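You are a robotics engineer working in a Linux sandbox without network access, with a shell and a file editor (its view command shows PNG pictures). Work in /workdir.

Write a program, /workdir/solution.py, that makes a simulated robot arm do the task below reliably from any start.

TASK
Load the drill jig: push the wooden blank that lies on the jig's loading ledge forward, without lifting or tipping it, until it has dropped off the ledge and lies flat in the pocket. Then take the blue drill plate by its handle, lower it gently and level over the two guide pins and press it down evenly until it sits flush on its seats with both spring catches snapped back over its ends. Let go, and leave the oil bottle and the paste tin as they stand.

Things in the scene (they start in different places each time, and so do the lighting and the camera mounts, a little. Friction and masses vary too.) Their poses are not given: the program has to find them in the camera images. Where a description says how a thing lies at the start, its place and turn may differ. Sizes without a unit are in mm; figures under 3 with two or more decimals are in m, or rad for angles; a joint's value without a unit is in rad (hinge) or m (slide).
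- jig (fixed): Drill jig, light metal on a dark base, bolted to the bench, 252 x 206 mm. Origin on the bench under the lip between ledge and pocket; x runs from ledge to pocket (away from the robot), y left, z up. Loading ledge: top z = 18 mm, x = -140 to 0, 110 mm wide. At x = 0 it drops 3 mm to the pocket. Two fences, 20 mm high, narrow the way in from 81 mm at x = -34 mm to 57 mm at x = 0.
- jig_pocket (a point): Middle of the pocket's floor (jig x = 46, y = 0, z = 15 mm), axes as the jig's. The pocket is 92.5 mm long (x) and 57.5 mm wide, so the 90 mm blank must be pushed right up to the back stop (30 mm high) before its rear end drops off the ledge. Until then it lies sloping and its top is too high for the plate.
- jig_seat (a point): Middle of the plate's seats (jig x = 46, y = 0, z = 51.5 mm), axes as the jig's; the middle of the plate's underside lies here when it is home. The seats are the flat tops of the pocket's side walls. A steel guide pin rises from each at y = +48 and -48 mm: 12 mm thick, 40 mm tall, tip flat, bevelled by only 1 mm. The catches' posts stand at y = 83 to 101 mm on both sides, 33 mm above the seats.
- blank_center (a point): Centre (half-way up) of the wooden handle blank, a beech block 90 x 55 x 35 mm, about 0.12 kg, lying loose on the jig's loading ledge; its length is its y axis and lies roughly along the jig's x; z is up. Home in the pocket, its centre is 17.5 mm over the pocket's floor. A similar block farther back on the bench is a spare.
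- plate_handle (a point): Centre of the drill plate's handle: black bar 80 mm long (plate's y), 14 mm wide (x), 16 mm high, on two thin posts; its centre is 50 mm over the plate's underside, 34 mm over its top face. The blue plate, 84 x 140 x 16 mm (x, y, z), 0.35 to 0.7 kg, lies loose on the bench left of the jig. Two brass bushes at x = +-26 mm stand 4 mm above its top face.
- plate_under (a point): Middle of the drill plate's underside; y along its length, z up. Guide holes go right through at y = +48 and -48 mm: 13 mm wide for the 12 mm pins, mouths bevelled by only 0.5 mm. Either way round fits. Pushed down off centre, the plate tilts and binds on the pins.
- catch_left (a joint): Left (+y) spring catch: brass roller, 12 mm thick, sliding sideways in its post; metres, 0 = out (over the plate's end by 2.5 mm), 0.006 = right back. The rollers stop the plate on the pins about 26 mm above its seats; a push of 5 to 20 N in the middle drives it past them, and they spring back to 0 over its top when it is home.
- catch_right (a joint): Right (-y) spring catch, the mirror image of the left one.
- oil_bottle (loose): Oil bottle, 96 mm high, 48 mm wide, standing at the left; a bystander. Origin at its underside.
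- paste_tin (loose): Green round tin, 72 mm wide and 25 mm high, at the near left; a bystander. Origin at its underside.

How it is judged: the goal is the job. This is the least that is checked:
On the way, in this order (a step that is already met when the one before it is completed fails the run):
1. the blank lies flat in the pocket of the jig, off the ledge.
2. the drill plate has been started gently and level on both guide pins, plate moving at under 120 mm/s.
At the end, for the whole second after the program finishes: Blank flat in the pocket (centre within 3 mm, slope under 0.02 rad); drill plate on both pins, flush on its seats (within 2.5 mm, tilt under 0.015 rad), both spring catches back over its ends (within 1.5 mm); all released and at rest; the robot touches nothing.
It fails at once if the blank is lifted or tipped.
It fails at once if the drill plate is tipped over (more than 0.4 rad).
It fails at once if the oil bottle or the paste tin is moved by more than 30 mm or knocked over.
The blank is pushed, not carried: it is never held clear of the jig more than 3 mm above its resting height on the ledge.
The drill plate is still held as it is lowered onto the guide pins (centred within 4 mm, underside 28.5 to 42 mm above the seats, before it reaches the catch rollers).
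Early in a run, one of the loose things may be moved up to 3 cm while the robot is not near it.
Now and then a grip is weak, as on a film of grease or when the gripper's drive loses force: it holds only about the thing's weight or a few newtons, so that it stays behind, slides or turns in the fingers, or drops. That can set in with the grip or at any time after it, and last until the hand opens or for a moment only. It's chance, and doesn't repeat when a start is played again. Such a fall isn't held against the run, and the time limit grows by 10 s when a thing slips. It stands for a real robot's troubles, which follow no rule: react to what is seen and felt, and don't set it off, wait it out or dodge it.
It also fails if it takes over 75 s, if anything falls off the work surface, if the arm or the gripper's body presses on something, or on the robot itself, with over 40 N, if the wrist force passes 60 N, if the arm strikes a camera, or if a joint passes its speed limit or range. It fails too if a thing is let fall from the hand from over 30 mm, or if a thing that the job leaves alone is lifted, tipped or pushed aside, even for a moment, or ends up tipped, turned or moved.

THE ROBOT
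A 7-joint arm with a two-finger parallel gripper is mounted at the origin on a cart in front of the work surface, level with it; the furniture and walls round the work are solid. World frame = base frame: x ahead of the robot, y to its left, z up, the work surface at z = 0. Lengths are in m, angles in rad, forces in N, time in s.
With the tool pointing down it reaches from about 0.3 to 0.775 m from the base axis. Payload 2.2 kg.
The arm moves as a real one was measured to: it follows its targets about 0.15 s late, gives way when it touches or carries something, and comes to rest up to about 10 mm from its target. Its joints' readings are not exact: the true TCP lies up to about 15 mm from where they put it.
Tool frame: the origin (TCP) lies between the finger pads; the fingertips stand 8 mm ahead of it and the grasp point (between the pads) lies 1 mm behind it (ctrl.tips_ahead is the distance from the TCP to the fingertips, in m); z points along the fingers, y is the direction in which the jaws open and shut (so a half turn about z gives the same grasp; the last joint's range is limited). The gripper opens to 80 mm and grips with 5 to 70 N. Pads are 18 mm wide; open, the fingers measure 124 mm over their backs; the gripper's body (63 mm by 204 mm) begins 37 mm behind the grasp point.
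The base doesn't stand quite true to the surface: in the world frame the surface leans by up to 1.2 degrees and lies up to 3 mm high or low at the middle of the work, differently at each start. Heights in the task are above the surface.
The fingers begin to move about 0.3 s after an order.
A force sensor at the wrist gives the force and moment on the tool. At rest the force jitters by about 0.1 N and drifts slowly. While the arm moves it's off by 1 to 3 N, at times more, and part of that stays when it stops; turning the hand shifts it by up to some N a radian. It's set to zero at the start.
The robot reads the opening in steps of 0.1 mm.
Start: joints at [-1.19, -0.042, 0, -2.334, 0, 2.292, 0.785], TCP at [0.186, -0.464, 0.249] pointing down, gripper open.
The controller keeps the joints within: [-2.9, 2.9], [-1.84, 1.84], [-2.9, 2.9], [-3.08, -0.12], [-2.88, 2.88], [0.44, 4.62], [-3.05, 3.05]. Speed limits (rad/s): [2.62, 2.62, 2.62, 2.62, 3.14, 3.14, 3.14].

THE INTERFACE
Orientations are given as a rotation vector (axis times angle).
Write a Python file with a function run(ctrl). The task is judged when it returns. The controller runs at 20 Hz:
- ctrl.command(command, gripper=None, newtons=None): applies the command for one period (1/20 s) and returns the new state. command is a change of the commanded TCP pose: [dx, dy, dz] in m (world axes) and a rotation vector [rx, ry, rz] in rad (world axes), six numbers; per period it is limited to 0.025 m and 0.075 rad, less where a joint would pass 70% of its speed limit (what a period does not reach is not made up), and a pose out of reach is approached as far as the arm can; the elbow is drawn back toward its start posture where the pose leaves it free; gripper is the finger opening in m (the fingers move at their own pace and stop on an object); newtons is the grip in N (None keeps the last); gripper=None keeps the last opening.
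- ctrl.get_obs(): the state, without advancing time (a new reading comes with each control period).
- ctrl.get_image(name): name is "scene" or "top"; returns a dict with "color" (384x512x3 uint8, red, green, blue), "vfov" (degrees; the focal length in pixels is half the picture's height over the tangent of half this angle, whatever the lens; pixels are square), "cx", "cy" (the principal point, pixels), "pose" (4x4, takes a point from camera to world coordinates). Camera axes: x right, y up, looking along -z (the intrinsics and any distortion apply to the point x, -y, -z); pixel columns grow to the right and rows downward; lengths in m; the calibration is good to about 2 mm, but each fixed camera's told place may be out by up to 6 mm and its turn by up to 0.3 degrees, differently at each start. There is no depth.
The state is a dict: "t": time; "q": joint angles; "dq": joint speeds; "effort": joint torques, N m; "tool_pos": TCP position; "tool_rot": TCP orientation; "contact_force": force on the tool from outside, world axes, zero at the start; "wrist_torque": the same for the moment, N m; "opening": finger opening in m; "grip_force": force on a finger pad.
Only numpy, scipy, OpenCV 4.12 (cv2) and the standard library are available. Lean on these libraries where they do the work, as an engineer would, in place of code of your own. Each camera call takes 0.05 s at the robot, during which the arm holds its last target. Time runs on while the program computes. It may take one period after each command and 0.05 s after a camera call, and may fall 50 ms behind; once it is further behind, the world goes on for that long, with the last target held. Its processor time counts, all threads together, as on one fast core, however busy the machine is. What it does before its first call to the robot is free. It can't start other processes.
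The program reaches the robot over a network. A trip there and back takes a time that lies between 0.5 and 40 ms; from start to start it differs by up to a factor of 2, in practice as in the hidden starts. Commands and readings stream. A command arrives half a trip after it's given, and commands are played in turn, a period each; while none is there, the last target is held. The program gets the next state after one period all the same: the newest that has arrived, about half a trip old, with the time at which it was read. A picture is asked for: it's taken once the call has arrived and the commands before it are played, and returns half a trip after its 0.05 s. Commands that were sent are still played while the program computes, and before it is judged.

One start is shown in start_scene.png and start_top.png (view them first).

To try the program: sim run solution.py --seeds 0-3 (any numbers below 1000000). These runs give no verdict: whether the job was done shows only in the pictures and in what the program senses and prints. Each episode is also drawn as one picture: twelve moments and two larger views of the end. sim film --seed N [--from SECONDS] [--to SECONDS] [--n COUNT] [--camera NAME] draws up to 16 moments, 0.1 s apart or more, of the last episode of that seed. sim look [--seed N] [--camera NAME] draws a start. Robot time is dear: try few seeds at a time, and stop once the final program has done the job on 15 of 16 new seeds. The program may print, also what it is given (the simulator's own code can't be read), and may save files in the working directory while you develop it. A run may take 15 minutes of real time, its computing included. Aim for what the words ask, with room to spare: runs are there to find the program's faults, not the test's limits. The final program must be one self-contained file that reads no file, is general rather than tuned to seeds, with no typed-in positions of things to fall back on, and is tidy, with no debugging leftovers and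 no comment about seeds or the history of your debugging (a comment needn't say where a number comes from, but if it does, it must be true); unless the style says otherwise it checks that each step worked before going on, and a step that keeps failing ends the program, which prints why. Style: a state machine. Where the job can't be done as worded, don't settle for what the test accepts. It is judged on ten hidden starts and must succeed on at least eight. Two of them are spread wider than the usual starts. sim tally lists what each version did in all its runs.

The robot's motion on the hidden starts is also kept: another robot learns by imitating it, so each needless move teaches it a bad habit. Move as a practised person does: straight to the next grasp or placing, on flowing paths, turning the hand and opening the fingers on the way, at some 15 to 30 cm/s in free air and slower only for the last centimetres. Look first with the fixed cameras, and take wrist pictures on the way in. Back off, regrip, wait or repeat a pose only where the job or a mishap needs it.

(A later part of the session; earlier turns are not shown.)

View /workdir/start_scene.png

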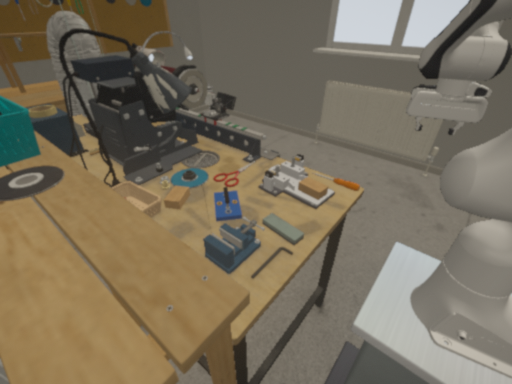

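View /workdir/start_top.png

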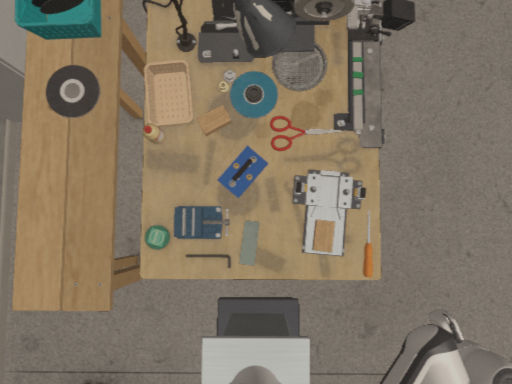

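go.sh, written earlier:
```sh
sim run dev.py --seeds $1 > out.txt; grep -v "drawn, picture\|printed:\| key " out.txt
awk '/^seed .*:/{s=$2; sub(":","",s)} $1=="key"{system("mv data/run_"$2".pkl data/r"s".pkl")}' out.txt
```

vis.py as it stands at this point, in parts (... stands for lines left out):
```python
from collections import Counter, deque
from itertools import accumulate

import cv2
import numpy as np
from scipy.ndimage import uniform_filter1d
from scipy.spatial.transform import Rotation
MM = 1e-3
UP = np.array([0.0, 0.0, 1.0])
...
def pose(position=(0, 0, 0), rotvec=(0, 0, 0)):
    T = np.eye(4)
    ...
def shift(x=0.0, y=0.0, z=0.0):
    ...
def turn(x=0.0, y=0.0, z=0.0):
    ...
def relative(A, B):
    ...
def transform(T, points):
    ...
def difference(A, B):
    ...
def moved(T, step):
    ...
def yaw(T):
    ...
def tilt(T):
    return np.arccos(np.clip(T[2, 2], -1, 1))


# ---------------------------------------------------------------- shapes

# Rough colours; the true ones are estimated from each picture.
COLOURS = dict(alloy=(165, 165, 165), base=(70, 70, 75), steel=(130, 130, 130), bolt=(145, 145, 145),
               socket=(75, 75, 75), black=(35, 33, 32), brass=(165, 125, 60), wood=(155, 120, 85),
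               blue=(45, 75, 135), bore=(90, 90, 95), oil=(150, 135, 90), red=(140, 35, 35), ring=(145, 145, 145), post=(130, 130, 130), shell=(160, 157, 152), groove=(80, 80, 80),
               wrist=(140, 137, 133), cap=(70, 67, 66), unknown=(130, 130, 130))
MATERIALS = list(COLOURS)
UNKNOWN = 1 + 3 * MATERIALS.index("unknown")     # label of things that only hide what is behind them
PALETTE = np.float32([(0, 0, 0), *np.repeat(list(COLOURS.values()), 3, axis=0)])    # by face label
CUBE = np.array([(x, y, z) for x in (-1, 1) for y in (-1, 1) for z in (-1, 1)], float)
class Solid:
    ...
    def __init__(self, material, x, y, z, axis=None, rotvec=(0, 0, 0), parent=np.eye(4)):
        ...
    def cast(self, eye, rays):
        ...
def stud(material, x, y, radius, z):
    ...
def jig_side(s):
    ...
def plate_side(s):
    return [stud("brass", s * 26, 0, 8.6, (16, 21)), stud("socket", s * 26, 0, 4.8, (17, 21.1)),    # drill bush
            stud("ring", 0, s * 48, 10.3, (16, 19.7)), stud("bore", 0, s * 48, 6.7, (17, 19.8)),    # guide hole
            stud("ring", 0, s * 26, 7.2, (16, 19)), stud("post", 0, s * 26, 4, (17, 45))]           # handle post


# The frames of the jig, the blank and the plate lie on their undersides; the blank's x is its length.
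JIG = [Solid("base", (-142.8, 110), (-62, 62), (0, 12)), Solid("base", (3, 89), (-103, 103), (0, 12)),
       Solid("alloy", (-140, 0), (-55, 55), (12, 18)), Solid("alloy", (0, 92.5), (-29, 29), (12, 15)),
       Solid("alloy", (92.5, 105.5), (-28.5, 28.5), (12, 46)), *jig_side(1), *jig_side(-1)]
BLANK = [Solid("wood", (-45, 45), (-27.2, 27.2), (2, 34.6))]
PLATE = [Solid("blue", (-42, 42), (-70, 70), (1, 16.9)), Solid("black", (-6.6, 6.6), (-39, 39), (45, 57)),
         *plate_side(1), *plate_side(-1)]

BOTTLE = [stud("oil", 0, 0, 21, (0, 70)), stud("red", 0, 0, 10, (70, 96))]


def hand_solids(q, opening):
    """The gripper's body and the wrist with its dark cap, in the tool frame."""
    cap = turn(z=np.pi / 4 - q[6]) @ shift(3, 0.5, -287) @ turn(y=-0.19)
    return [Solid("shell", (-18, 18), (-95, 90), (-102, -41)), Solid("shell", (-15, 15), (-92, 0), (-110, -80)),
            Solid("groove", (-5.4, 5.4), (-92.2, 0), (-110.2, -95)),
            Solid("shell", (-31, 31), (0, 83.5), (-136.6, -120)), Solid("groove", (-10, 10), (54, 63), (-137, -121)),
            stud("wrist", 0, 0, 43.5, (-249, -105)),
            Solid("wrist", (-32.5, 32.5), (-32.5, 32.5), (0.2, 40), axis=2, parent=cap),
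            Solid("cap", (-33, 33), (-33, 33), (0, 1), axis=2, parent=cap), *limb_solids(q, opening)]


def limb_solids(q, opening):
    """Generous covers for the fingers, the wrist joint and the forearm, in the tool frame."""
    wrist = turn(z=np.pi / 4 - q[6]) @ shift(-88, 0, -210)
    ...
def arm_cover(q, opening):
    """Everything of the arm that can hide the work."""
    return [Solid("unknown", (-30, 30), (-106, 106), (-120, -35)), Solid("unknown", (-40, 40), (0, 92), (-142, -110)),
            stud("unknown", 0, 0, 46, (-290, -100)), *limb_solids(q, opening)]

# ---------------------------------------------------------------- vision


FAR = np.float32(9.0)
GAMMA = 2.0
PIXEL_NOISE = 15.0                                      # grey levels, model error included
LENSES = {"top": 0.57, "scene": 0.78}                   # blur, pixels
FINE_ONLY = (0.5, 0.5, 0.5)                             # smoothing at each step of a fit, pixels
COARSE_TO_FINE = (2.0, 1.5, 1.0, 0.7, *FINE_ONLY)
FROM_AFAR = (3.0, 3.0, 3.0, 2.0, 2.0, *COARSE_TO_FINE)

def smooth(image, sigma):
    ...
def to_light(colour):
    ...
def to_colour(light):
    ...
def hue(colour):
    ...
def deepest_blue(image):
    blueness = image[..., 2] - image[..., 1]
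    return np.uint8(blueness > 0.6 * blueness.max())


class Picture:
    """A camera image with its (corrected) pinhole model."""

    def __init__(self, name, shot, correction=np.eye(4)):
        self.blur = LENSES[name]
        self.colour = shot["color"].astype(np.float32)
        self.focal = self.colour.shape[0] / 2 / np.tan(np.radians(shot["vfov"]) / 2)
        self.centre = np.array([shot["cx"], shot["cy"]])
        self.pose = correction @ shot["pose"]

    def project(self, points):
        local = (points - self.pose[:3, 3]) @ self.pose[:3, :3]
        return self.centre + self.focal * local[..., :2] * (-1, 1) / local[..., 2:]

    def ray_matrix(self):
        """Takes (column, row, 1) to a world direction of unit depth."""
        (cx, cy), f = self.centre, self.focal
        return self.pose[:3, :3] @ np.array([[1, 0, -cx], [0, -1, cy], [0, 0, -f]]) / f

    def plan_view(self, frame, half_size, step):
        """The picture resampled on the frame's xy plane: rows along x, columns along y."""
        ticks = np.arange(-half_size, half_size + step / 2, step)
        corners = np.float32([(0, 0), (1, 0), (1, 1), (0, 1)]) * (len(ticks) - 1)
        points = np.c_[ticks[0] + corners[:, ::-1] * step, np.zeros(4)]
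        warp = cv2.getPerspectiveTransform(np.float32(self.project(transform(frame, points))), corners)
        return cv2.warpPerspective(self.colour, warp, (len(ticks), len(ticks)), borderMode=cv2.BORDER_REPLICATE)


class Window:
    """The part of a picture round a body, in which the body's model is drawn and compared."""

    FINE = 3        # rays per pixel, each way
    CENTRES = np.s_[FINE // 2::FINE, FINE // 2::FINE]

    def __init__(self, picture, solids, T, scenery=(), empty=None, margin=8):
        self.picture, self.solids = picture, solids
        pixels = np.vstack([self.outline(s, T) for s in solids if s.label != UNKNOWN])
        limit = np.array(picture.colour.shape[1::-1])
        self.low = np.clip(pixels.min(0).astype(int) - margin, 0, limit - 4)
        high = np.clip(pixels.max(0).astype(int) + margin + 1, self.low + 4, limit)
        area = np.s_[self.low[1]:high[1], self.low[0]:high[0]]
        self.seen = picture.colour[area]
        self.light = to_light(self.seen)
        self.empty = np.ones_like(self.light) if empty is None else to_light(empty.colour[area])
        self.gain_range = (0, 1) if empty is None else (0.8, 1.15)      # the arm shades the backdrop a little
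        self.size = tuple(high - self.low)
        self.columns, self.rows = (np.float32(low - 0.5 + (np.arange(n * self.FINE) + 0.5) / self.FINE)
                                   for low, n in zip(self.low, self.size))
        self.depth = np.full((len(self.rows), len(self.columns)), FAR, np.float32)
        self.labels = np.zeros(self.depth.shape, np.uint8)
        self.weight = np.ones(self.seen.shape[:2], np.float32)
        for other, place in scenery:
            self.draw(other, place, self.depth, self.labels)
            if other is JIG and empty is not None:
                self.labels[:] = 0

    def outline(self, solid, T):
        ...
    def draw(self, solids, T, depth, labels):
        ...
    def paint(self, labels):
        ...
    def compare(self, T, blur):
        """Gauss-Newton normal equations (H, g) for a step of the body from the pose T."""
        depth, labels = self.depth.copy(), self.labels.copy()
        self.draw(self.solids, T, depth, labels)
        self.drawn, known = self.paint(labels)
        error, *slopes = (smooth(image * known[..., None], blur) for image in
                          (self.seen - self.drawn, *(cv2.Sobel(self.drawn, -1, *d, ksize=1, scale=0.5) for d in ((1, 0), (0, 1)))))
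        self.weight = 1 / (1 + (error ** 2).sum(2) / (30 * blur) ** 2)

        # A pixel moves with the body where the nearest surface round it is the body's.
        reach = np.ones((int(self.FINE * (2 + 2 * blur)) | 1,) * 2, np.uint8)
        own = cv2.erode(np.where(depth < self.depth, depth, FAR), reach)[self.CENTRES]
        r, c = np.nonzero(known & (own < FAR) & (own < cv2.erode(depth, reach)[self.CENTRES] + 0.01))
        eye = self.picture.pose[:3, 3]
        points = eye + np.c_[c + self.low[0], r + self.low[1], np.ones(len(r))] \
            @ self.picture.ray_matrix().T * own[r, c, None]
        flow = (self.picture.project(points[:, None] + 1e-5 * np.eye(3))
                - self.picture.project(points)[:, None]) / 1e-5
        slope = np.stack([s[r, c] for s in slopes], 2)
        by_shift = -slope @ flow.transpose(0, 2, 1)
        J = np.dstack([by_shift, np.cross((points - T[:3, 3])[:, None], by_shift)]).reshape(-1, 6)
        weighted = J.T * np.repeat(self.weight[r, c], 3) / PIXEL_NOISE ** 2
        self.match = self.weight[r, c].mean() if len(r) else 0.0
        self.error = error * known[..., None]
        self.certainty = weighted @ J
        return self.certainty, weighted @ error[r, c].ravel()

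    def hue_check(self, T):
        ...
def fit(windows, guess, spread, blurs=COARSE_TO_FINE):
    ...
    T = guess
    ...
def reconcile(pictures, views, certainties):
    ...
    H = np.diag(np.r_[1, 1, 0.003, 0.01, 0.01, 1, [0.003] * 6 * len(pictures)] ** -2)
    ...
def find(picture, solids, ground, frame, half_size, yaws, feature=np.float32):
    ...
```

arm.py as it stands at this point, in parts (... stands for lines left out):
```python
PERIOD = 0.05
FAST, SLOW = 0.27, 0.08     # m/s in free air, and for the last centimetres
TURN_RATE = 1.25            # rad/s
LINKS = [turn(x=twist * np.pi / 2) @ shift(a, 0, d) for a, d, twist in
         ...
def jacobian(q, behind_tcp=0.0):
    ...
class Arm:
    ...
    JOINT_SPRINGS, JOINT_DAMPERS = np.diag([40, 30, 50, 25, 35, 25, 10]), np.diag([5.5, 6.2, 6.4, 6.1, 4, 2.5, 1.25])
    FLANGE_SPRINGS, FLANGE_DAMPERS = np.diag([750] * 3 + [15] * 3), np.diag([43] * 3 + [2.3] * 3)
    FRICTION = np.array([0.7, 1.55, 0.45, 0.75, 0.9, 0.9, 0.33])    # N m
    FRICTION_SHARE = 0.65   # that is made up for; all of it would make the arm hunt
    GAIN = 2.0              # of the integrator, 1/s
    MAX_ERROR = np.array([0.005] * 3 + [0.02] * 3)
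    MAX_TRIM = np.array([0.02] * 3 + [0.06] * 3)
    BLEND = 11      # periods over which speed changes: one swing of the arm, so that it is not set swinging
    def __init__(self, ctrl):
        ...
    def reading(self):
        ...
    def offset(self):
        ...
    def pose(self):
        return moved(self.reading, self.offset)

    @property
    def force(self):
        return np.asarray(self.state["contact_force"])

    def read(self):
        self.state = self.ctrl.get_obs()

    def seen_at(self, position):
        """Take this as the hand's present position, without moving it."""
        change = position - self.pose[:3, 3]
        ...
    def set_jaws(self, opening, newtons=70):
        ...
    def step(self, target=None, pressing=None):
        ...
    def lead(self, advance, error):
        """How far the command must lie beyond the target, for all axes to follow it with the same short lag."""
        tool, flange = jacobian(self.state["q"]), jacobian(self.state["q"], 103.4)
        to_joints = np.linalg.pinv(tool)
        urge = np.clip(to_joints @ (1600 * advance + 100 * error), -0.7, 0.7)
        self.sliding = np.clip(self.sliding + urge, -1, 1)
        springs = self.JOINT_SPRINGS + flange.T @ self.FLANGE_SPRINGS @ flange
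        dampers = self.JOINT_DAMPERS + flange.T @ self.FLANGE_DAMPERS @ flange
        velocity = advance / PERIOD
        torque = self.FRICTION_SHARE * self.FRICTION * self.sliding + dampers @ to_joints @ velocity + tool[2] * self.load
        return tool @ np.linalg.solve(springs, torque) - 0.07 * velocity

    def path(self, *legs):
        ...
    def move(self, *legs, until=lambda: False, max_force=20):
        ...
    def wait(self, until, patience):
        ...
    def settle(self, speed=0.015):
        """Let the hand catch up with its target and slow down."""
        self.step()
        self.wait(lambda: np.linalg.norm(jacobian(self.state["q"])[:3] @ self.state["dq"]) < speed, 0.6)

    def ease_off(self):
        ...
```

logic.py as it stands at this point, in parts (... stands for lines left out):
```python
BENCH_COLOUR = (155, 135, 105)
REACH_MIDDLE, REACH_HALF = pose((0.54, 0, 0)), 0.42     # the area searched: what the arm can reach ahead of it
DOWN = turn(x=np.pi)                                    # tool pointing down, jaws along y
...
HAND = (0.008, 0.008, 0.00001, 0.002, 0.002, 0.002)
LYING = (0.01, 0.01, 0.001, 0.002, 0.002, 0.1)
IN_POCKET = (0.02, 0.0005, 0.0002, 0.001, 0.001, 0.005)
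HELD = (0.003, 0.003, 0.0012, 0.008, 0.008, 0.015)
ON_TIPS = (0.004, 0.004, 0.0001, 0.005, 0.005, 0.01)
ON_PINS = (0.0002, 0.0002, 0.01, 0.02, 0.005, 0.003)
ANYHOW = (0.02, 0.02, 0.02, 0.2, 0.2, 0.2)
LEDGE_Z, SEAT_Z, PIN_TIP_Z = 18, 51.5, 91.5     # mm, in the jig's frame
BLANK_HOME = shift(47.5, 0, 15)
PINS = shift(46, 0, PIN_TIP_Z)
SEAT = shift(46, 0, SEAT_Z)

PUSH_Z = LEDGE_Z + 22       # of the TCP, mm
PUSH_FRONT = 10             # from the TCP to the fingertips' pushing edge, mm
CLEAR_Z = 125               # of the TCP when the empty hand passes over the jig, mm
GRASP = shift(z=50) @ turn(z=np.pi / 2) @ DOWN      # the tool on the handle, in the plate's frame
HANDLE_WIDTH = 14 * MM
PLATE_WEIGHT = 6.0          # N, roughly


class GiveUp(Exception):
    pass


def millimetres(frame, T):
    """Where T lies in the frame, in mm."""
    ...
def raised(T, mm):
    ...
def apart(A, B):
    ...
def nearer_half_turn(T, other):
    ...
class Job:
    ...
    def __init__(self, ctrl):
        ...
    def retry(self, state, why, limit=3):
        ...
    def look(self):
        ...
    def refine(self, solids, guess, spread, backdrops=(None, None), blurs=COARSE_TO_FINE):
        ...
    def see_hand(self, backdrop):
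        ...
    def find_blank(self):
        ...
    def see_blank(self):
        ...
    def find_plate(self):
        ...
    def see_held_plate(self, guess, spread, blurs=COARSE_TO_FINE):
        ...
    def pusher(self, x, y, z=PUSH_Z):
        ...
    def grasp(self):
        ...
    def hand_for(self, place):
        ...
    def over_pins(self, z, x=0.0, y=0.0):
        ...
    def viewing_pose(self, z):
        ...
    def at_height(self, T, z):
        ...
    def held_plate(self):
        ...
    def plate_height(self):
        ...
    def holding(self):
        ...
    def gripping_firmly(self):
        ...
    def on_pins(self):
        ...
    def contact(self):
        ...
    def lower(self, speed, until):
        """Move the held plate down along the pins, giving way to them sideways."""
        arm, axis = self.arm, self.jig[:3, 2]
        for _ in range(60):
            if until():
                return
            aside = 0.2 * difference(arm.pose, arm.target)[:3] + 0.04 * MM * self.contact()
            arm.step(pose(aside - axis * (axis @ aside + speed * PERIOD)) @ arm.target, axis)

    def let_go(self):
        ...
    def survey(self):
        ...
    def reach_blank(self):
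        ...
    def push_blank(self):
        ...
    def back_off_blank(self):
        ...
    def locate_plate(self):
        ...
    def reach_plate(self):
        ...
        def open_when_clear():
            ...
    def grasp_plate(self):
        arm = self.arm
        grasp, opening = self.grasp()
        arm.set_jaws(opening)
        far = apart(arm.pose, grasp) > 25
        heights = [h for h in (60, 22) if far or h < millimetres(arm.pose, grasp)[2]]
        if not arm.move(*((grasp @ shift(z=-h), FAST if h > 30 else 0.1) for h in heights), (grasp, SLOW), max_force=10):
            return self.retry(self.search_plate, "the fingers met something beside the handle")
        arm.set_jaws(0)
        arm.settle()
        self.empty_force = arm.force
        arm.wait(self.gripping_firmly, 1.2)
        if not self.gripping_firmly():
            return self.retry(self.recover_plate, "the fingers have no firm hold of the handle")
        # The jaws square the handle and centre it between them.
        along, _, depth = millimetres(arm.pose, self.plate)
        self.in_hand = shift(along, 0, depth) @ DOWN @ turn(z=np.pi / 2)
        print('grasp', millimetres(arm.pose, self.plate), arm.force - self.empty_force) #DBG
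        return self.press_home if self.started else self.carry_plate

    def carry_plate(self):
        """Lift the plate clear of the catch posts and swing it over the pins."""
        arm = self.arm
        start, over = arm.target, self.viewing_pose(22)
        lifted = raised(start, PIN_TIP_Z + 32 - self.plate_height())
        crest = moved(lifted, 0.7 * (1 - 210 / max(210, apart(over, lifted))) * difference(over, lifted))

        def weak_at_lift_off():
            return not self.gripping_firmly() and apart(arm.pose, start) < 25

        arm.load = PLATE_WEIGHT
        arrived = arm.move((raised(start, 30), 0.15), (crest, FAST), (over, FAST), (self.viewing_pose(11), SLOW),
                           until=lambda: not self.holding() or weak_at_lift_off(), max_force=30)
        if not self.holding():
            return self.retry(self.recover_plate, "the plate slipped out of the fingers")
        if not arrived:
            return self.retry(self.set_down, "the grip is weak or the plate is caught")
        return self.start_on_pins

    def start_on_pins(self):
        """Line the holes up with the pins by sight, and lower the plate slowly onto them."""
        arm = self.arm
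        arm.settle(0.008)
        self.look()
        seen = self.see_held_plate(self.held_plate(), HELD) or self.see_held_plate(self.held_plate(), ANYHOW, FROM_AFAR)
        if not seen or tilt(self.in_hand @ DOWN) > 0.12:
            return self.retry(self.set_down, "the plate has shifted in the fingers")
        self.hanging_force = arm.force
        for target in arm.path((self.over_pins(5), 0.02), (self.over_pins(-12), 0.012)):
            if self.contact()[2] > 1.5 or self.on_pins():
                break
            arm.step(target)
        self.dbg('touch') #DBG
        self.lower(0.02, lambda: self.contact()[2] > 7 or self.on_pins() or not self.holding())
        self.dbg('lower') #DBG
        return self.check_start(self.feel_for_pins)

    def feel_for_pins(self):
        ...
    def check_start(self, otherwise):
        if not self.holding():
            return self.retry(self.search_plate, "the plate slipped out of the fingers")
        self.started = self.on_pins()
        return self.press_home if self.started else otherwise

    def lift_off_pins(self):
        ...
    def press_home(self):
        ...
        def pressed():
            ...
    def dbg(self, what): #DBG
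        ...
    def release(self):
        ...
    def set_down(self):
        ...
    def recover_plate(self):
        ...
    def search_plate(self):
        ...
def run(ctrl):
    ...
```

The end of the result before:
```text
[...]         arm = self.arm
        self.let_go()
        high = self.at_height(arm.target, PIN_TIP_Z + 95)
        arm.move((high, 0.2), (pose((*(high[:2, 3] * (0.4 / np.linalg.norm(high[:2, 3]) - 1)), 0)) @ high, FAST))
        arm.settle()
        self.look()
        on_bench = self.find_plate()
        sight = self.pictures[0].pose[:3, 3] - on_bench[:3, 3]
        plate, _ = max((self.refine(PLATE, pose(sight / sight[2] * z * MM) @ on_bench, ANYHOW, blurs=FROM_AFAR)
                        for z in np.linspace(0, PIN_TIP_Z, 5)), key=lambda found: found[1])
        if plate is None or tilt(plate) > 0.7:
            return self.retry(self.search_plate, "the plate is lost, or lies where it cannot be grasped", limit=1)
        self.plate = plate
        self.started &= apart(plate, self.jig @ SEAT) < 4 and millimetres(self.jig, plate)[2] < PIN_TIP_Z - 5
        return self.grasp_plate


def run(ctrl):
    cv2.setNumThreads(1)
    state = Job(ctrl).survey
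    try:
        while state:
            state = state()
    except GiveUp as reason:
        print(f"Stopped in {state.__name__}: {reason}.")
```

```bash
cd /workdir; cat out.txt | cut -c1-250 | tail -30; cat lg.py; cat > pk.py <<'E'
import pickle,sys,glob,numpy as np,os
np.set_printoptions(precision=1,suppress=True,linewidth=200)
fs=[f'data/r{s}.pkl' for s in sys.argv[1:]] or sorted(glob.glob('data/r[0-9]*.pkl'),key=os.path.getmtime)[-18:]
for f in fs:
    d=pickle.load(open(f,'rb'));L=d['log']
    F=np.array([np.linalg.norm(l[4]['contact_force']) for l in L]);k=F.argmax()
    print(f,'peak %.1f'%F[k],L[k][0],'t %.2f'%L[k][4]['t'])
    if len(sys.argv)>1:
        P=[l for l in L if l[0]=='press_home'];zend=P[-1][3][2,3]
        for l in P: print('  %.2f tgt %.1f z %.1f'%(l[4]['t'],(l[1][2,3]-zend)*1e3,(l[3][2,3]-zend)*1e3),np.array(l[4]['contact_force']))
E
python3 pk.py; python3 pk.py 158 157
```

```text
       bottle 0.76 [141.  39.  -0.]
       hand [-3.1 -0.8 -0.   2.8  2.2  2.2] 0.63
       fit 1 [47.3  2.  15.  -0.4  0.1  2.9] 558 1.00 [0.8, 0.86]
    grasp [-0.1  0.7 48.8] [-1.   0.   0.8]
       fit 14 [ 44.8   3.3 103.5  19.8  -6.7  26.7] 274 0.28 [0.51, 0.21]
       fit 14 [ 43.8   4.2 106.1   0.7  -5.3  12.9] 25 0.72 [0.5]
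       fit 14 [ 55.8 -27.8  44.3 117.4 -40.1 136.7] 139 0.87 [0.64, 0.35]
       fit 14 [ 38.5  -5.3 105.3   6.8   2.8  -1.8] 13 0.92 [0.79]
    13.7 s: the plate has shifted in the fingers; next: set_down
       fit 14 [ 71.4 426.5 -12.5   0.9   3.  475.1] 1142 0.00 [0.2, 0.17]
       fit 14 [ 66.3 442.2  -2.   -0.4   1.  279.5] 665 0.00 [0.19]
       fit 14 [ 53.3 -10.9  -0.7 -87.4   3.   11.5] 6 1.00 [0.43, 0.07]
       fit 14 [45.8  1.3 58.5 14.8  0.3  0.2] 743 1.00 [0.88]
       fit 14 [46.8 -0.  51.5 -1.9 -4.1 -0.6] 928 1.00 [0.88, 0.83]
       fit 14 [46.8 -0.  51.6 -2.  -3.4 -0.8] 927 1.00 [0.88, 0.83]
       fit 14 [46.8 -0.  51.6 -2.3 -3.2 -0.6] 927 1.00 [0.88, 0.83]
       fit 14 [46.8 -0.  51.5 -3.  -3.7 -0.8] 927 1.00 [0.88, 0.83]
    grasp [ 0.1 -3.  49.6] [-0.7 -0.3 -1. ]
       fit 14 [ 48.1   2.  102.1   5.7   0.   -5. ] 325 0.99 [0.84, 0.89]
    22.9 touch [-0.2 -0.4  0.4  1.   1.2 -3.9] [-0.9  0.5  2.2]
    23.2 lower [ 0.3 -0.5  0.2  0.1 -2.  -2.7] [-1.7  0.6  7.6]
       fit 14 [47.1 -1.1 91.5 -2.   0.1  2.4] 325 1.00 [0.92, 0.9]
    24.6 felt 24 [-0.7  0.9 -1.3  1.3  2.8  4. ] [-0.2 -0.4 -0.7]
    25.2 on pins [ -0.9   0.4 -12.4   0.5  -4.    1.5] [0.7 1.1 0.1]
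    25.8 press [ -0.    0.6 -39.9  -0.8  -6.3   1.2] [-21.4   7.6  69.4]
       fit 14 [46.1 -0.1 52.1 -5.7 -6.2 -2.3] 245 0.99 [0.83, 0.84]
    The jig is loaded.
    key 441978
seed 131 drawn, picture: /workdir/pics/film_44_131.png
1 run
from vis import *
import pickle,sys
np.set_printoptions(precision=1,suppress=True,linewidth=220)
d=pickle.load(open(f'data/r{sys.argv[1]}.pkl','rb'));J=d['jig']
for k,(s,T,C,P,o) in enumerate(d['log']):
    if float(sys.argv[2])<o['t']<float(sys.argv[3]) and k%int(sys.argv[4])==0: print('%.2f'%o['t'],s[:9],relative(J,P)[:3,3]*1e3,'e',difference(P,T)*1e3,'c',difference(C,P)[:3]*1e3,'F',o['contact_force'],'%.1f %.0f'%(o['opening']*1e3,o['grip_force']))
data/r108.pkl peak 27.6 press_home t 19.60
data/r107.pkl peak 24.7 press_home t 21.32
data/r106.pkl peak 29.0 press_home t 16.10
data/r124.pkl peak 23.4 press_home t 15.32
data/r123.pkl peak 24.6 press_home t 16.90
data/r125.pkl peak 24.8 press_home t 16.86
data/r126.pkl peak 23.7 press_home t 15.75
data/r127.pkl peak 21.8 press_home t 16.36
data/r102.pkl peak 23.0 press_home t 16.24
data/r128.pkl peak 24.5 press_home t 15.78
data/r157.pkl peak 24.0 press_home t 16.32
data/r155.pkl peak 23.7 press_home t 16.98
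data/r154.pkl peak 22.5 press_home t 17.35
data/r156.pkl peak 39.4 press_home t 16.20
data/r158.pkl peak 67.2 press_home t 16.69
data/r152.pkl peak 33.0 press_home t 20.27
data/r130.pkl peak 23.4 press_home t 25.17
data/r131.pkl peak 67.7 press_home t 25.82
data/r158.pkl peak 67.2 press_home t 16.69
  15.29 tgt 32.5 z 35.6 [-0.1 -0.2 -4.8]
  15.34 tgt 30.3 z 35.0 [ 0.1  0.1 -4.8]
  15.39 tgt 28.0 z 34.1 [ 0.   0.5 -4.3]
  15.44 tgt 25.8 z 32.8 [ 0.4 -0.  -4. ]
  15.49 tgt 23.5 z 31.0 [ 0.2  0.7 -4.3]
  15.54 tgt 21.3 z 28.7 [ 1.   0.5 -4.4]
  15.59 tgt 19.0 z 26.6 [-0.3 -0.1  2.5]
  15.64 tgt 16.8 z 25.9 [-0.2 -0.5  0.6]
  15.69 tgt 14.5 z 25.5 [ 0.2 -1.   1.3]
  15.74 tgt 12.3 z 24.7 [ 0.2 -1.4  0.6]
  15.79 tgt 10.0 z 23.3 [ 0.1 -1.9  1.4]
  15.84 tgt 7.8 z 21.5 [-0.  -2.1  1.4]
  15.89 tgt 5.5 z 19.8 [-0.6 -0.3  3.6]
  15.94 tgt 3.3 z 18.0 [0.1 0.6 0.8]
  15.99 tgt 1.0 z 15.3 [ 1.7 -0.8 -1.4]
  16.04 tgt -1.2 z 11.7 [ 1.6 -2.1 -3. ]
  16.09 tgt -3.5 z 7.6 [ 1.5 -2.5 -4.4]
  16.14 tgt -5.7 z 4.2 [-4.   0.5  8.5]
  16.19 tgt -8.0 z 3.9 [-4.3  1.2  6.3]
  16.24 tgt -10.2 z 3.9 [-4.9  1.5  8.4]
  16.29 tgt -12.5 z 3.9 [-5.   1.5  8.4]
  16.34 tgt -14.7 z 3.8 [-4.8  1.7 10.3]
  16.39 tgt -17.0 z 3.8 [-5.   1.8 12.4]
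  16.44 tgt -19.2 z 3.7 [-5.3  1.8 14.6]
  16.49 tgt -21.5 z 3.6 [-5.2  3.  15.8]
  16.54 tgt -23.7 z 3.4 [-5.2  3.1 17.5]
  16.59 tgt -26.0 z 2.9 [-5.2  4.1 18.3]
  16.64 tgt -28.2 z 1.9 [-4.1  5.  16.8]
  16.69 tgt -30.5 z 0.1 [-19.7   4.1  64.1]
  16.74 tgt 0.1 z 0.0 [-9.2  4.5 28.7]
data/r157.pkl peak 24.0 press_home t 16.32
  14.92 tgt 31.8 z 35.0 [-0.8  0.3 -4.9]
  14.97 tgt 29.6 z 34.4 [-0.5  0.9 -4.9]
  15.02 tgt 27.3 z 33.6 [-0.9  0.9 -4.8]
  15.07 tgt 25.1 z 32.3 [-0.6  0.7 -4.2]
  15.12 tgt 22.8 z 30.4 [-0.6  0.9 -4.4]
  15.17 tgt 20.6 z 28.1 [-0.4  0.8 -4.4]
  15.22 tgt 18.4 z 26.0 [-2.1  1.9  2.7]
  15.27 tgt 16.1 z 25.6 [-2.3  1.2  1.9]
  15.32 tgt 13.9 z 25.5 [-2.4  1.2  3.3]
  15.37 tgt 11.6 z 25.3 [-2.4  1.2  3.9]
  15.42 tgt 9.4 z 24.8 [-2.   0.9  3.8]
  15.47 tgt 7.1 z 23.5 [-0.7  0.5  1.6]
  15.52 tgt 4.9 z 20.8 [ 0.2  1.  -0.5]
  15.57 tgt 2.6 z 16.7 [ 0.2  1.7 -2.2]
  15.62 tgt 0.4 z 11.9 [-0.3  0.8 -2.4]
  15.67 tgt -1.9 z 7.3 [-0.1  0.2 -3.6]
  15.72 tgt -4.1 z 3.2 [ 0.6  0.7 -6.3]
  15.77 tgt -6.4 z 0.6 [ 1.5  1.3 -1.3]
  15.82 tgt -8.6 z 0.6 [0.2 0.5 0.7]
  15.87 tgt -10.9 z 0.5 [-2.4  1.4  3.2]
  15.92 tgt -13.1 z 0.4 [-3.5  1.7  5.6]
  15.97 tgt -15.4 z 0.4 [-4.4  1.9  7.7]
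  16.02 tgt -17.6 z 0.3 [-5.3  2.2  9.9]
  16.07 tgt -19.9 z 0.3 [-5.9  2.4 11.9]
  16.12 tgt -22.1 z 0.2 [-6.9  2.6 14.3]
  16.17 tgt -24.4 z 0.2 [-7.5  2.6 16.1]
  16.22 tgt -26.6 z 0.1 [-8.   2.8 18. ]
  16.27 tgt -28.9 z 0.1 [-8.3  3.1 20.2]
  16.32 tgt 0.1 z 0.0 [-8.5  3.  22.2]
```

```bash
cd /workdir; head -8 out.txt | cut -c1-600; sim tally | tail -12 | cut -c1-400; python3 pk.py 131 | tail -32; python3 - <<'E'
import pickle,numpy as np
np.set_printoptions(precision=2,suppress=True,linewidth=200)
from vis import *
for s in (158,157,156):
  d=pickle.load(open(f'data/r{s}.pkl','rb'));J=d['jig'];print(s)
  for l in [l for l in d['log'] if l[0]=='press_home'][::2]:
    print('%.2f'%l[4]['t'],relative(J,l[3])[:3,3]*1e3,difference(l[3],l[1])*1e3,np.array(l[4]['contact_force']),np.array(l[4]['wrist_torque']))
E
```

```text
seed 131: ran (28.75 s, 1.75 s of it while the program computed)
  peaks (forces smoothed over 0.04 s; joint_speed as a share of its limit): {'wrist_N': 19.75, 'joint_speed': 0.4}
  printed:
       blank score 0.76
       jig 0.63 0.88
       jig 0.63 0.85
       hand [ 3.7  0.8 -0.   5.8 -7.4 -3.8] 0.61
       blank score 0.69
version 1, cap.py: 8 runs, on seeds 0-7; peak wrist force 0 N, highest fall 0 mm, largest shift of a thing to be left alone 0 mm
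version 2, probe.py: 3 runs, on seeds 1-3; peak wrist force 1 N, highest fall 0 mm, largest shift of a thing to be left alone 0 mm
version 3, dev.py: 3 runs, on seeds 0-2; peak wrist force 32 N, highest fall 4 mm, largest shift of a thing to be left alone 0 mm
version 4, dev.py: 3 runs, on seeds 0-2; peak wrist force 0 N, highest fall 0 mm, largest shift of a thing to be left alone 0 mm
version 5, dev.py: 5 runs, on seeds 0-3; peak wrist force 33 N, highest fall 0 mm, largest shift of a thing to be left alone 0 mm
version 6, dev.py: 4 runs, on seeds 105-108; peak wrist force 27 N, highest fall 0 mm, largest shift of a thing to be left alone 0 mm
version 7, dev.py: 7 runs, on seeds 106,123-128; peak wrist force 30 N, highest fall 0 mm, largest shift of a thing to be left alone 0 mm
version 8, dev.py: 8 runs, on seeds 102,128,152,154-158; peak wrist force 40 N, highest fall 0 mm, largest shift of a thing to be left alone 0 mm
version 9, dev.py: 1 runs, on seeds 152; peak wrist force 33 N, highest fall 0 mm, largest shift of a thing to be left alone 0 mm
version 10, dev.py: 1 runs, on seeds 130; peak wrist force 23 N, highest fall 80 mm, largest shift of a thing to be left alone 0 mm
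version 11, dev.py: 1 runs, on seeds 131; peak wrist force 20 N, highest fall 7 mm, largest shift of a thing to be left alone 0 mm
The program as it stands hasn't run.
data/r131.pkl peak 67.7 press_home t 25.82
  25.02 tgt 28.0 z 33.1 [ 1.6 -0.  -5.6]
  25.07 tgt 25.8 z 32.0 [ 1.6 -0.4 -5. ]
  25.12 tgt 23.5 z 30.7 [ 1.5 -0.4 -4.9]
  25.17 tgt 21.3 z 29.1 [ 1.5  0.4 -5.6]
  25.22 tgt 19.0 z 27.2 [ 0.7  1.  -5.5]
  25.27 tgt 16.8 z 25.4 [-1.   0.6  3. ]
  25.32 tgt 14.5 z 25.1 [-0.8 -0.1  0.2]
  25.37 tgt 12.3 z 25.0 [-0.5  0.3  2. ]
  25.42 tgt 10.0 z 24.9 [-0.7  0.1  3.6]
  25.47 tgt 7.8 z 24.5 [-0.4  0.2  3.6]
  25.52 tgt 5.5 z 23.5 [0.6 0.  1.8]
  25.57 tgt 3.3 z 21.0 [ 1.6 -0.3 -2.5]
  25.62 tgt 1.0 z 17.0 [ 2.4  0.4 -2.3]
  25.67 tgt -1.2 z 12.3 [ 2.7 -0.6 -3.6]
  25.72 tgt -3.5 z 7.5 [ 3.  -0.4 -3.8]
  25.77 tgt -5.7 z 3.3 [ 2.4 -0.7 -6.3]
  25.82 tgt -8.0 z -0.4 [-21.3   7.6  63.8]
  25.87 tgt -0.4 z 0.0 [ 0.5  0.  -0.4]
158
15.29 [ 44.29  -4.   135.15] [ 0.26  0.04  3.09  0.11 -0.8   0.19] [-0.09 -0.2  -4.79] [-0.03 -0.07  0.01]
15.39 [ 44.31  -4.01 133.68] [ 0.22  0.05  6.13 -0.05 -0.94  0.1 ] [ 0.03  0.48 -4.27] [-0.01 -0.02  0.  ]
15.49 [ 44.28  -3.99 130.52] [ 0.14  0.08  7.46 -0.2  -1.41  0.03] [ 0.15  0.72 -4.32] [-0.01 -0.09  0.02]
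15.59 [ 44.51  -4.14 126.18] [ 0.3  -0.11  7.63 -0.72 -2.55  0.29] [-0.33 -0.1   2.52] [0.06 0.29 0.05]
15.69 [ 44.87  -4.71 125.02] [ 0.61 -0.5  10.96 -1.8  -4.51  0.28] [ 0.17 -0.97  1.3 ] [-0.15  0.17  0.05]
15.79 [ 44.92  -5.82 122.82] [ 0.52 -1.2  13.27 -3.06 -5.72 -0.56] [ 0.07 -1.88  1.39] [-0.31  0.09  0.07]
15.89 [ 44.97  -7.27 119.33] [ 0.49 -1.88 14.28 -4.41 -7.3  -2.04] [-0.6  -0.33  3.63] [0.35 0.07 0.03]
15.99 [ 44.77  -6.64 114.84] [ 0.18 -0.58 14.29 -3.63 -5.19 -1.06] [ 1.68 -0.78 -1.43] [-0.21 -0.14  0.04]
16.09 [ 44.64  -6.68 107.13] [-0.09 -0.31 11.08 -3.09 -4.32 -1.07] [ 1.46 -2.55 -4.41] [-0.59 -0.43  0.09]
16.19 [ 45.46  -6.1  103.43] [ 0.83  0.46 11.86 -3.56 -4.82  1.3 ] [-4.33  1.2   6.26] [-0.65  0.84 -0.06]
16.29 [ 45.45  -6.15 103.42] [ 0.97  0.24 16.35 -3.61 -4.8   1.26] [-5.03  1.5   8.43] [-0.54  1.03 -0.06]
16.39 [ 45.37  -6.14 103.32] [ 1.03  0.14 20.75 -3.55 -4.58  1.19] [-5.01  1.8  12.41] [-0.52  1.04 -0.05]
16.49 [ 45.28  -6.11 103.14] [ 1.11  0.09 25.08 -3.46 -4.27  1.2 ] [-5.17  3.02 15.78] [-0.32  1.06 -0.07]
16.59 [ 45.35  -5.69 102.45] [ 1.31  0.36 28.88 -3.42 -4.39  1.87] [-5.18  4.12 18.25] [-0.08  1.09  0.03]
16.69 [45.46 -3.76 99.62] [ 1.37  1.81 30.53 -3.11 -4.29  3.7 ] [-19.67   4.07  64.11] [-0.44  4.15 -0.16]
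157
14.92 [ 45.87  -3.38 133.79] [ 0.18 -0.03  3.14  1.2   0.17  2.21] [-0.82  0.29 -4.85] [-0.03  0.04  0.02]
15.02 [ 45.97  -3.4  132.35] [ 0.14 -0.02  6.2   0.68 -0.14  1.49] [-0.93  0.91 -4.82] [-0.04  0.01  0.01]
15.12 [ 45.99  -3.41 129.18] [ 0.04 -0.01  7.53  0.37 -0.54  0.82] [-0.62  0.91 -4.36] [-0.03  0.02  0.02]
15.22 [ 46.07  -3.34 124.81] [ 0.07  0.05  7.66 -0.3  -1.09  0.75] [-2.14  1.85  2.7 ] [0.17 0.48 0.05]
15.32 [ 46.27  -3.28 124.32] [ 0.2   0.06 11.68 -0.88 -1.93  0.95] [-2.44  1.24  3.25] [0.15 0.48 0.04]
15.42 [ 46.37  -3.33 123.56] [ 0.2  -0.01 15.42 -1.16 -2.99  0.88] [-2.05  0.89  3.84] [0.22 0.27 0.05]
15.52 [ 46.49  -3.33 119.59] [ 0.16  0.01 15.95 -1.44 -4.22  0.24] [ 0.16  1.04 -0.49] [ 0.   -0.08  0.04]
15.62 [ 45.9   -3.23 110.69] [-0.51  0.11 11.53 -0.91 -2.13  0.2 ] [-0.32  0.84 -2.4 ] [-0.06 -0.02  0.04]
15.72 [ 45.66  -3.18 102.05] [-0.53  0.15  7.39 -0.73 -1.46  0.34] [ 0.62  0.7  -6.28] [-0.07 -0.28  0.08]
15.82 [46.94 -3.34 99.33] [ 0.61 -0.15  9.2  -1.51 -3.9  -0.08] [0.25 0.52 0.75] [-0.07  0.02 -0.01]
15.92 [47.03 -3.34 99.22] [ 0.37 -0.09 13.58 -1.52 -3.93 -0.31] [-3.52  1.73  5.63] [0.1  0.75 0.02]
16.02 [46.99 -3.34 99.12] [ 0.27 -0.09 17.98 -1.48 -3.78 -0.39] [-5.34  2.22  9.9 ] [0.2  1.17 0.03]
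16.12 [46.95 -3.32 99.01] [ 0.29 -0.09 22.37 -1.43 -3.61 -0.38] [-6.87  2.63 14.28] [0.28 1.49 0.03]
16.22 [46.9  -3.33 98.9 ] [ 0.37 -0.14 26.77 -1.4  -3.43 -0.39] [-7.98  2.81 18.05] [0.34 1.69 0.06]
16.32 [46.82 -3.31 98.78] [-0.04  0.02 -0.07  0.04  0.12  0.03] [-8.5   2.96 22.24] [0.37 1.8  0.05]
156
14.70 [ 47.87  -5.11 134.51] [ 0.26 -0.1   3.35 -0.56 -0.    4.48] [-0.36 -0.63 -2.24] [-0.09  0.09  0.02]
14.80 [ 48.17  -5.59 133.79] [ 0.39 -0.42  7.14 -1.47 -1.57  3.93] [-0.89 -0.24 -0.65] [0.04 0.17 0.05]
14.90 [ 48.43  -5.45 133.31] [ 0.54 -0.07 11.16 -2.02 -2.44  4.39] [-2.04  0.99  3.68] [0.33 0.41 0.01]
15.00 [ 48.5   -4.68 132.09] [ 0.63  0.67 14.43 -2.   -2.3   4.9 ] [-2.    2.34  4.88] [ 0.34  0.52 -0.01]
15.10 [ 48.73  -3.93 129.36] [ 0.81  0.98 16.19 -2.58 -3.5   5.14] [-1.1   0.07  1.92] [-0.16  0.12  0.02]
15.20 [ 48.15  -4.72 122.  ] [-0.06  0.05 13.33 -2.15 -2.33  3.74] [ 0.11 -0.58 -1.41] [ 0.13 -0.03  0.02]
15.30 [ 47.75  -4.7  112.72] [-0.39  0.15  8.56 -0.86 -1.14  3.46] [ 2.7   0.99 -3.32] [ 0.17 -0.29  0.07]
15.40 [ 49.27  -4.89 107.78] [ 1.05 -0.3   8.13 -2.28 -5.7   4.05] [-0.94  0.21  2.09] [0.41 0.39 0.15]
15.50 [ 49.24  -5.12 107.6 ] [ 0.73 -0.31 12.45 -2.42 -5.4   3.72] [-3.54  1.46  6.43] [0.65 0.79 0.11]
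15.60 [ 49.21  -5.1  107.52] [ 0.69 -0.16 16.86 -2.63 -5.16  3.82] [-5.08  1.86 10.77] [0.76 1.12 0.1 ]
15.70 [ 49.18  -5.1  107.43] [ 0.77 -0.1  21.28 -2.95 -4.92  3.96] [-6.7   2.86 15.24] [0.9  1.44 0.08]
15.80 [ 49.09  -5.09 107.3 ] [ 0.84 -0.07 25.65 -3.25 -4.53  3.89] [-7.27  2.86 19.3 ] [0.95 1.54 0.1 ]
15.90 [ 49.03  -5.08 107.22] [ 0.93 -0.04 30.07 -3.56 -4.25  3.59] [-7.61  3.03 23.39] [0.98 1.61 0.1 ]
16.00 [ 48.96  -5.05 107.12] [ 1.02  0.01 34.47 -3.84 -3.94  3.36] [-8.09  3.33 27.41] [1.03 1.72 0.12]
16.10 [ 48.87  -5.06 107.01] [ 1.08  0.02 38.85 -4.08 -3.64  3.08] [-8.72  3.74 31.57] [1.09 1.82 0.11]
16.20 [ 48.79  -5.04 106.86] [-0.04  0.01 -0.08 -0.18 -0.22 -0.13] [-10.28   4.7   37.73] [1.2  2.21 0.12]
```

```bash
cd /workdir; python3 - <<'E'
def sub(f,*pairs):
    s=open(f).read()
    for a,b in pairs:
        assert s.count(a)==1,(f,a)
        s=s.replace(a,b)
    open(f,'w').write(s)
sub('vis.py',
('from collections import Counter, deque','''"""Loads the drill jig: pushes the blank into the pocket, then fits the drill plate over the guide pins.

Things are found by drawing simple models of them and fitting these to the two fixed cameras' pictures.
The hand, and the plate while it is held, are measured against the jig in the same way. The back stop,
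the pins and the seats are felt with the wrist's force sensor. The states, when nothing goes wrong:

    survey > reach_blank > push_blank > locate_plate > reach_plate > grasp_plate > carry_plate
           > start_on_pins > press_home > release
"""
from collections import Counter, deque'''),
('''red=(140, 35, 35), ring=(145, 145, 145), post=(130, 130, 130), shell=(160, 157, 152), groove=(80, 80, 80),
''','''red=(140, 35, 35),
               ring=(145, 145, 145), post=(130, 130, 130), shell=(160, 157, 152), groove=(80, 80, 80),
'''),
('''         *plate_side(1), *plate_side(-1)]

BOTTLE''','''         *plate_side(1), *plate_side(-1)]
BOTTLE'''),
('''*limb_solids(q, opening)]

# ---------------------------------------------------------------- vision


''','''*limb_solids(q, opening)]


# ---------------------------------------------------------------- vision

'''),
('FAR = np.float32(9.0)\n','FAR = np.float32(9.0)                                   # depth of a ray that hits nothing\n'),
('''    """The part of a picture round a body, in which the body's model is drawn and compared."""
''','''    """The part of a picture round a body, in which the body's model is drawn and compared.

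    `scenery` lists other (solids, pose) in view; `empty` is an earlier picture without the body in this place.
    """
'''),
('''        for other, place in scenery:''','''        self.match = 0.0        # how well the last drawing agreed with the picture, 0 to 1
        self.certainty = None   # inverse covariance of the pose last compared
        for other, place in scenery:'''),
('''empty is not None:
                self.labels[:] = 0''','''empty is not None:      # the earlier picture shows it better than its model
                self.labels[:] = 0'''),
('''        self.drawn, known = self.paint(labels)
        error, *slopes = (smooth(image * known[..., None], blur) for image in
                          (self.seen - self.drawn, *(cv2.Sobel(self.drawn, -1, *d, ksize=1, scale=0.5) for d in ((1, 0), (0, 1)))))
''','''        drawn, known = self.paint(labels)
        gradients = [cv2.Sobel(drawn, -1, *order, ksize=1, scale=0.5) for order in ((1, 0), (0, 1))]
        error, *slopes = (smooth(image * known[..., None], blur) for image in (self.seen - drawn, *gradients))
'''),
('        self.error = error * known[..., None]\n',''),
)
sub('arm.py',
('''    def read(self):''','''    @property
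    def velocity(self):
        return jacobian(self.state["q"])[:3] @ self.state["dq"]

    def read(self):'''),
('np.linalg.norm(jacobian(self.state["q"])[:3] @ self.state["dq"]) < speed','np.linalg.norm(self.velocity) < speed'),
('''        torque = self.FRICTION_SHARE * self.FRICTION * self.sliding + dampers @ to_joints @ velocity + tool[2] * self.load
''','''        friction = self.FRICTION_SHARE * self.FRICTION * self.sliding
        torque = friction + dampers @ to_joints @ velocity + tool[2] * self.load
'''))
sub('logic.py',
('''giving way to them sideways."""''','''giving way to them sideways, and braking if it springs ahead."""'''),
('''        for _ in range(60):
            if until():
                return
''','''        for _ in range(round(3.0 / PERIOD)):
            if until():
                return
            pace = speed - max(0, -axis @ arm.velocity - SINKING_SPEED)
'''),
('axis @ aside + speed * PERIOD','axis @ aside + pace * PERIOD'),
('''# N, roughly
''','''# N, roughly
SINKING_SPEED = 0.025       # m/s, above which the plate is braked on the pins
'''),
('''        if not seen or tilt''','''        if not self.holding():
            return self.retry(self.search_plate, "the plate slipped out of the fingers")
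        if not seen or tilt'''),
('''        if not arm.move(*((grasp @ shift(z=-h), FAST if h > 30 else 0.1) for h in heights), (grasp, SLOW), max_force=10):
''','''        approach = [(grasp @ shift(z=-h), FAST if h > 30 else 0.1) for h in heights]
        if not arm.move(*approach, (grasp, SLOW), max_force=10):
'''),
)
E
cat vis.py arm.py logic.py logwrap.py > dev.py; bash go.sh 157-158 | cut -c1-200; python3 pk.py 157 158
```

```text
seed 157: ran (19.56 s, 0.72 s of it while the program computed)
  peaks (forces smoothed over 0.04 s; joint_speed as a share of its limit): {'wrist_N': 23.41, 'joint_speed': 0.24}
       blank score 0.87
       jig 0.63 0.87
       jig 0.63 0.86
       hand [-1.6 -0.9 -0.   6.   1.2 -5.5] 0.66
       blank score 0.67
       fit 1 [-88.1   5.3  18.    0.9   0.2  57.2] 565 1.00 [0.87, 0.92]
    push end [-5.2 -0.8 39.9] [-10.1   0.9   3.4]
       fit 14 [  52.8  346.    -1.     0.2   -0.5 2852.7] 1218 0.93 [0.87, 0.77]
       bottle 0.51 [ -54. -150.    0.]
       hand [ 0.1  0.5 -0.   9.1  2.1  5.1] 0.67
       fit 1 [47.4  1.9 15.1 -0.3  0.   3.5] 588 1.00 [0.8, 0.89]
    grasp [-0.3  0.1 48.8] [ 0.4 -0.2  0.1]
       fit 14 [  45.3    3.   102.4    8.7  -13.5 3138.5] 377 1.00 [0.95, 0.91]
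    14.9 touch [-0.   0.3 -5.6  1.3 -0.  -0.1] [-0.1  0.4  0.1]
    14.9 lower [-0.   0.3 -5.6  1.3 -0.  -0.1] [-0.1  0.4  0.1]
    16.6 press [  1.1  -0.3 -41.5  -1.4  -3.8   1.8] [-6.2  1.4 26. ]
       fit 14 [46.5  0.3 51.5 -9.5  3.1 -4.3] 294 1.00 [0.93, 0.89]
    The jig is loaded.
seed 158: ran (19.4 s, 0.79 s of it while the program computed)
  peaks (forces smoothed over 0.04 s; joint_speed as a share of its limit): {'wrist_N': 16.9, 'joint_speed': 0.4}
       blank score 0.88
       jig 0.68 0.86
       jig 0.68 0.84
       hand [-3.  -1.3 -0.  -4.3 -1.6  0.6] 0.67
       blank score 0.79
       fit 1 [-85.1   6.1  17.8  -0.7  -0.5 117.4] 756 1.00 [0.88, 0.92]
    push end [-5.4 -0.4 39.9] [-10.7  -0.3   4.6]
       fit 14 [ 189.5  364.2   -0.7    0.4    1.7 2101.7] 1192 0.84 [0.89, 0.55]
       fit 14 [ 188.8  363.8   -1.    -1.     2.1 2107.3] 665 1.00 [0.92]
       bottle 0.80 [  36. -126.    0.]
       hand [-0.8  1.2 -0.   6.4  0.6 -5.5] 0.76
       fit 1 [48.   2.  15.  -0.2  0.  -4.3] 561 1.00 [0.8, 0.86]
    grasp [-0.1 -0.1 49.1] [ 0.2 -0.4  0.4]
       fit 14 [   47.1     6.5   102.6     7.8    32.7 -3066.9] 411 1.00 [0.89, 0.89]
    15.2 touch [ 0.4 -0.2 -5.5 -0.1 -1.2  0.3] [ 0.5 -0.2 -0. ]
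    15.2 lower [ 0.4 -0.2 -5.5 -0.1 -1.2  0.3] [ 0.5 -0.2 -0. ]
    15.5 on pins [  0.5  -0.2 -12.9  -0.4  -1.6   0.2] [1.  0.4 0.8]
    16.5 press [  0.7  -0.2 -40.7  -0.7  -1.6   1.2] [-19.9   8.2  64.6]
       fit 14 [46.2 -0.  51.4  4.8  2.2 -3.2] 336 1.00 [0.91, 0.83]
    The jig is loaded.
2 run
data/r157.pkl peak 23.8 press_home t 16.68
  14.93 tgt 32.3 z 35.3 [-0.7  0.8 -5.2]
  14.98 tgt 30.1 z 34.7 [-0.3  0.9 -4.8]
  15.03 tgt 27.8 z 33.9 [-0.8  0.7 -4.4]
  15.08 tgt 25.6 z 32.7 [-0.9  0.5 -4. ]
  15.13 tgt 23.7 z 30.8 [-0.3  0.6 -4.7]
  15.18 tgt 22.3 z 28.5 [ 0.1  1.1 -4.8]
  15.23 tgt 21.3 z 26.6 [-2.1  0.9  2.3]
  15.28 tgt 19.1 z 26.5 [-1.8  1.2  0.3]
  15.33 tgt 16.8 z 26.5 [-1.8  1.2  1.2]
  15.38 tgt 14.6 z 26.4 [-2.5  1.4  2.9]
  15.43 tgt 12.3 z 26.1 [-2.3  2.   3.6]
  15.48 tgt 10.1 z 25.5 [-1.4  2.6  3.7]
  15.53 tgt 7.8 z 23.9 [-0.8  3.3  1.5]
  15.58 tgt 6.6 z 21.7 [-1.   2.5  2.6]
  15.63 tgt 5.6 z 18.7 [-0.3  0.6 -0.6]
  15.68 tgt 5.7 z 14.7 [-0.6  0.5 -2.5]
  15.73 tgt 6.6 z 10.5 [ 0.1  0.8 -2.8]
  15.78 tgt 6.9 z 7.4 [ 1.4  1.3 -4.8]
  15.83 tgt 5.9 z 5.7 [ 2.   1.6 -6. ]
  15.88 tgt 3.7 z 5.2 [ 1.6  1.6 -7.3]
  15.93 tgt 1.4 z 5.2 [ 1.3  1.8 -5.8]
  15.98 tgt -0.8 z 4.9 [ 0.5  1.9 -5.4]
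  16.03 tgt -3.1 z 4.0 [ 0.1  3.5 -3.4]
  16.08 tgt -5.3 z 2.8 [-1.4  1.6  1. ]
  16.13 tgt -7.6 z 2.3 [-2.4  0.7  3. ]
  16.18 tgt -9.8 z 2.2 [-2.4  0.2  3.3]
  16.23 tgt -12.1 z 2.0 [-2.4 -0.1  4.6]
  16.28 tgt -14.3 z 1.7 [-2.6 -0.5  6.3]
  16.33 tgt -16.6 z 1.2 [-3.2 -0.6  9.5]
  16.38 tgt -18.8 z 0.9 [-3.5  0.5 11.3]
  16.43 tgt -21.1 z 0.8 [-3.8 -0.6 12.1]
  16.48 tgt -23.3 z 0.4 [-3.8 -0.9 13.2]
  16.53 tgt -25.6 z 0.2 [-5.2  1.2 16.7]
  16.58 tgt -27.8 z 0.1 [-5.8  1.6 18.5]
  16.63 tgt -30.1 z 0.1 [-6.8  1.8 21. ]
  16.68 tgt 0.1 z 0.0 [-6.4  1.8 22.8]
data/r158.pkl peak 63.3 press_home t 16.48
  15.28 tgt 31.6 z 34.6 [ 0.2 -0.4 -4.9]
  15.32 tgt 29.4 z 33.9 [ 0.3 -0.2 -4.9]
  15.38 tgt 27.1 z 33.1 [ 0.5  0.  -4.7]
  15.43 tgt 24.9 z 31.8 [ 0.7 -0.3 -3.9]
  15.47 tgt 23.0 z 30.0 [ 0.2  0.2 -4.3]
  15.53 tgt 21.5 z 27.8 [ 0.8  0.2 -4.4]
  15.57 tgt 20.4 z 25.7 [-0.8  0.6  3. ]
  15.62 tgt 18.2 z 25.2 [-0.9  0.   0.8]
  15.68 tgt 15.9 z 25.2 [-0.8 -0.1  1.3]
  15.72 tgt 13.7 z 25.1 [-1.1  0.1  3.4]
  15.78 tgt 11.4 z 24.9 [-0.9 -0.   4. ]
  15.82 tgt 9.2 z 24.4 [-0.5 -0.1  3.1]
  15.88 tgt 6.9 z 23.0 [-0.4  0.   1.3]
  15.93 tgt 5.4 z 20.3 [ 0.2  0.4 -1.4]
  15.97 tgt 5.6 z 16.1 [ 1.7 -0.6 -2.7]
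  16.02 tgt 6.7 z 11.6 [ 1.9 -1.2 -3.8]
  16.07 tgt 7.4 z 8.1 [ 3.3 -0.4 -3.9]
  16.12 tgt 6.6 z 6.7 [ 1.5 -0.9 -4.5]
  16.18 tgt 4.3 z 6.6 [ 0.7 -0.7 -5.4]
  16.23 tgt 2.1 z 6.6 [ 0.6 -0.5 -5.5]
  16.27 tgt -0.2 z 6.5 [ 0.6 -0.4 -2.9]
  16.32 tgt -2.4 z 6.2 [ 1.3 -0.7 -2.5]
  16.38 tgt -4.7 z 5.1 [ 1.7 -0.5 -3.7]
  16.43 tgt -6.6 z 3.0 [ 2.1 -0.5 -5.2]
  16.48 tgt -7.4 z -0.0 [-20.2   8.1  59.5]
  16.52 tgt -0.0 z 0.0 [-0.6  0.5  3.2]
```

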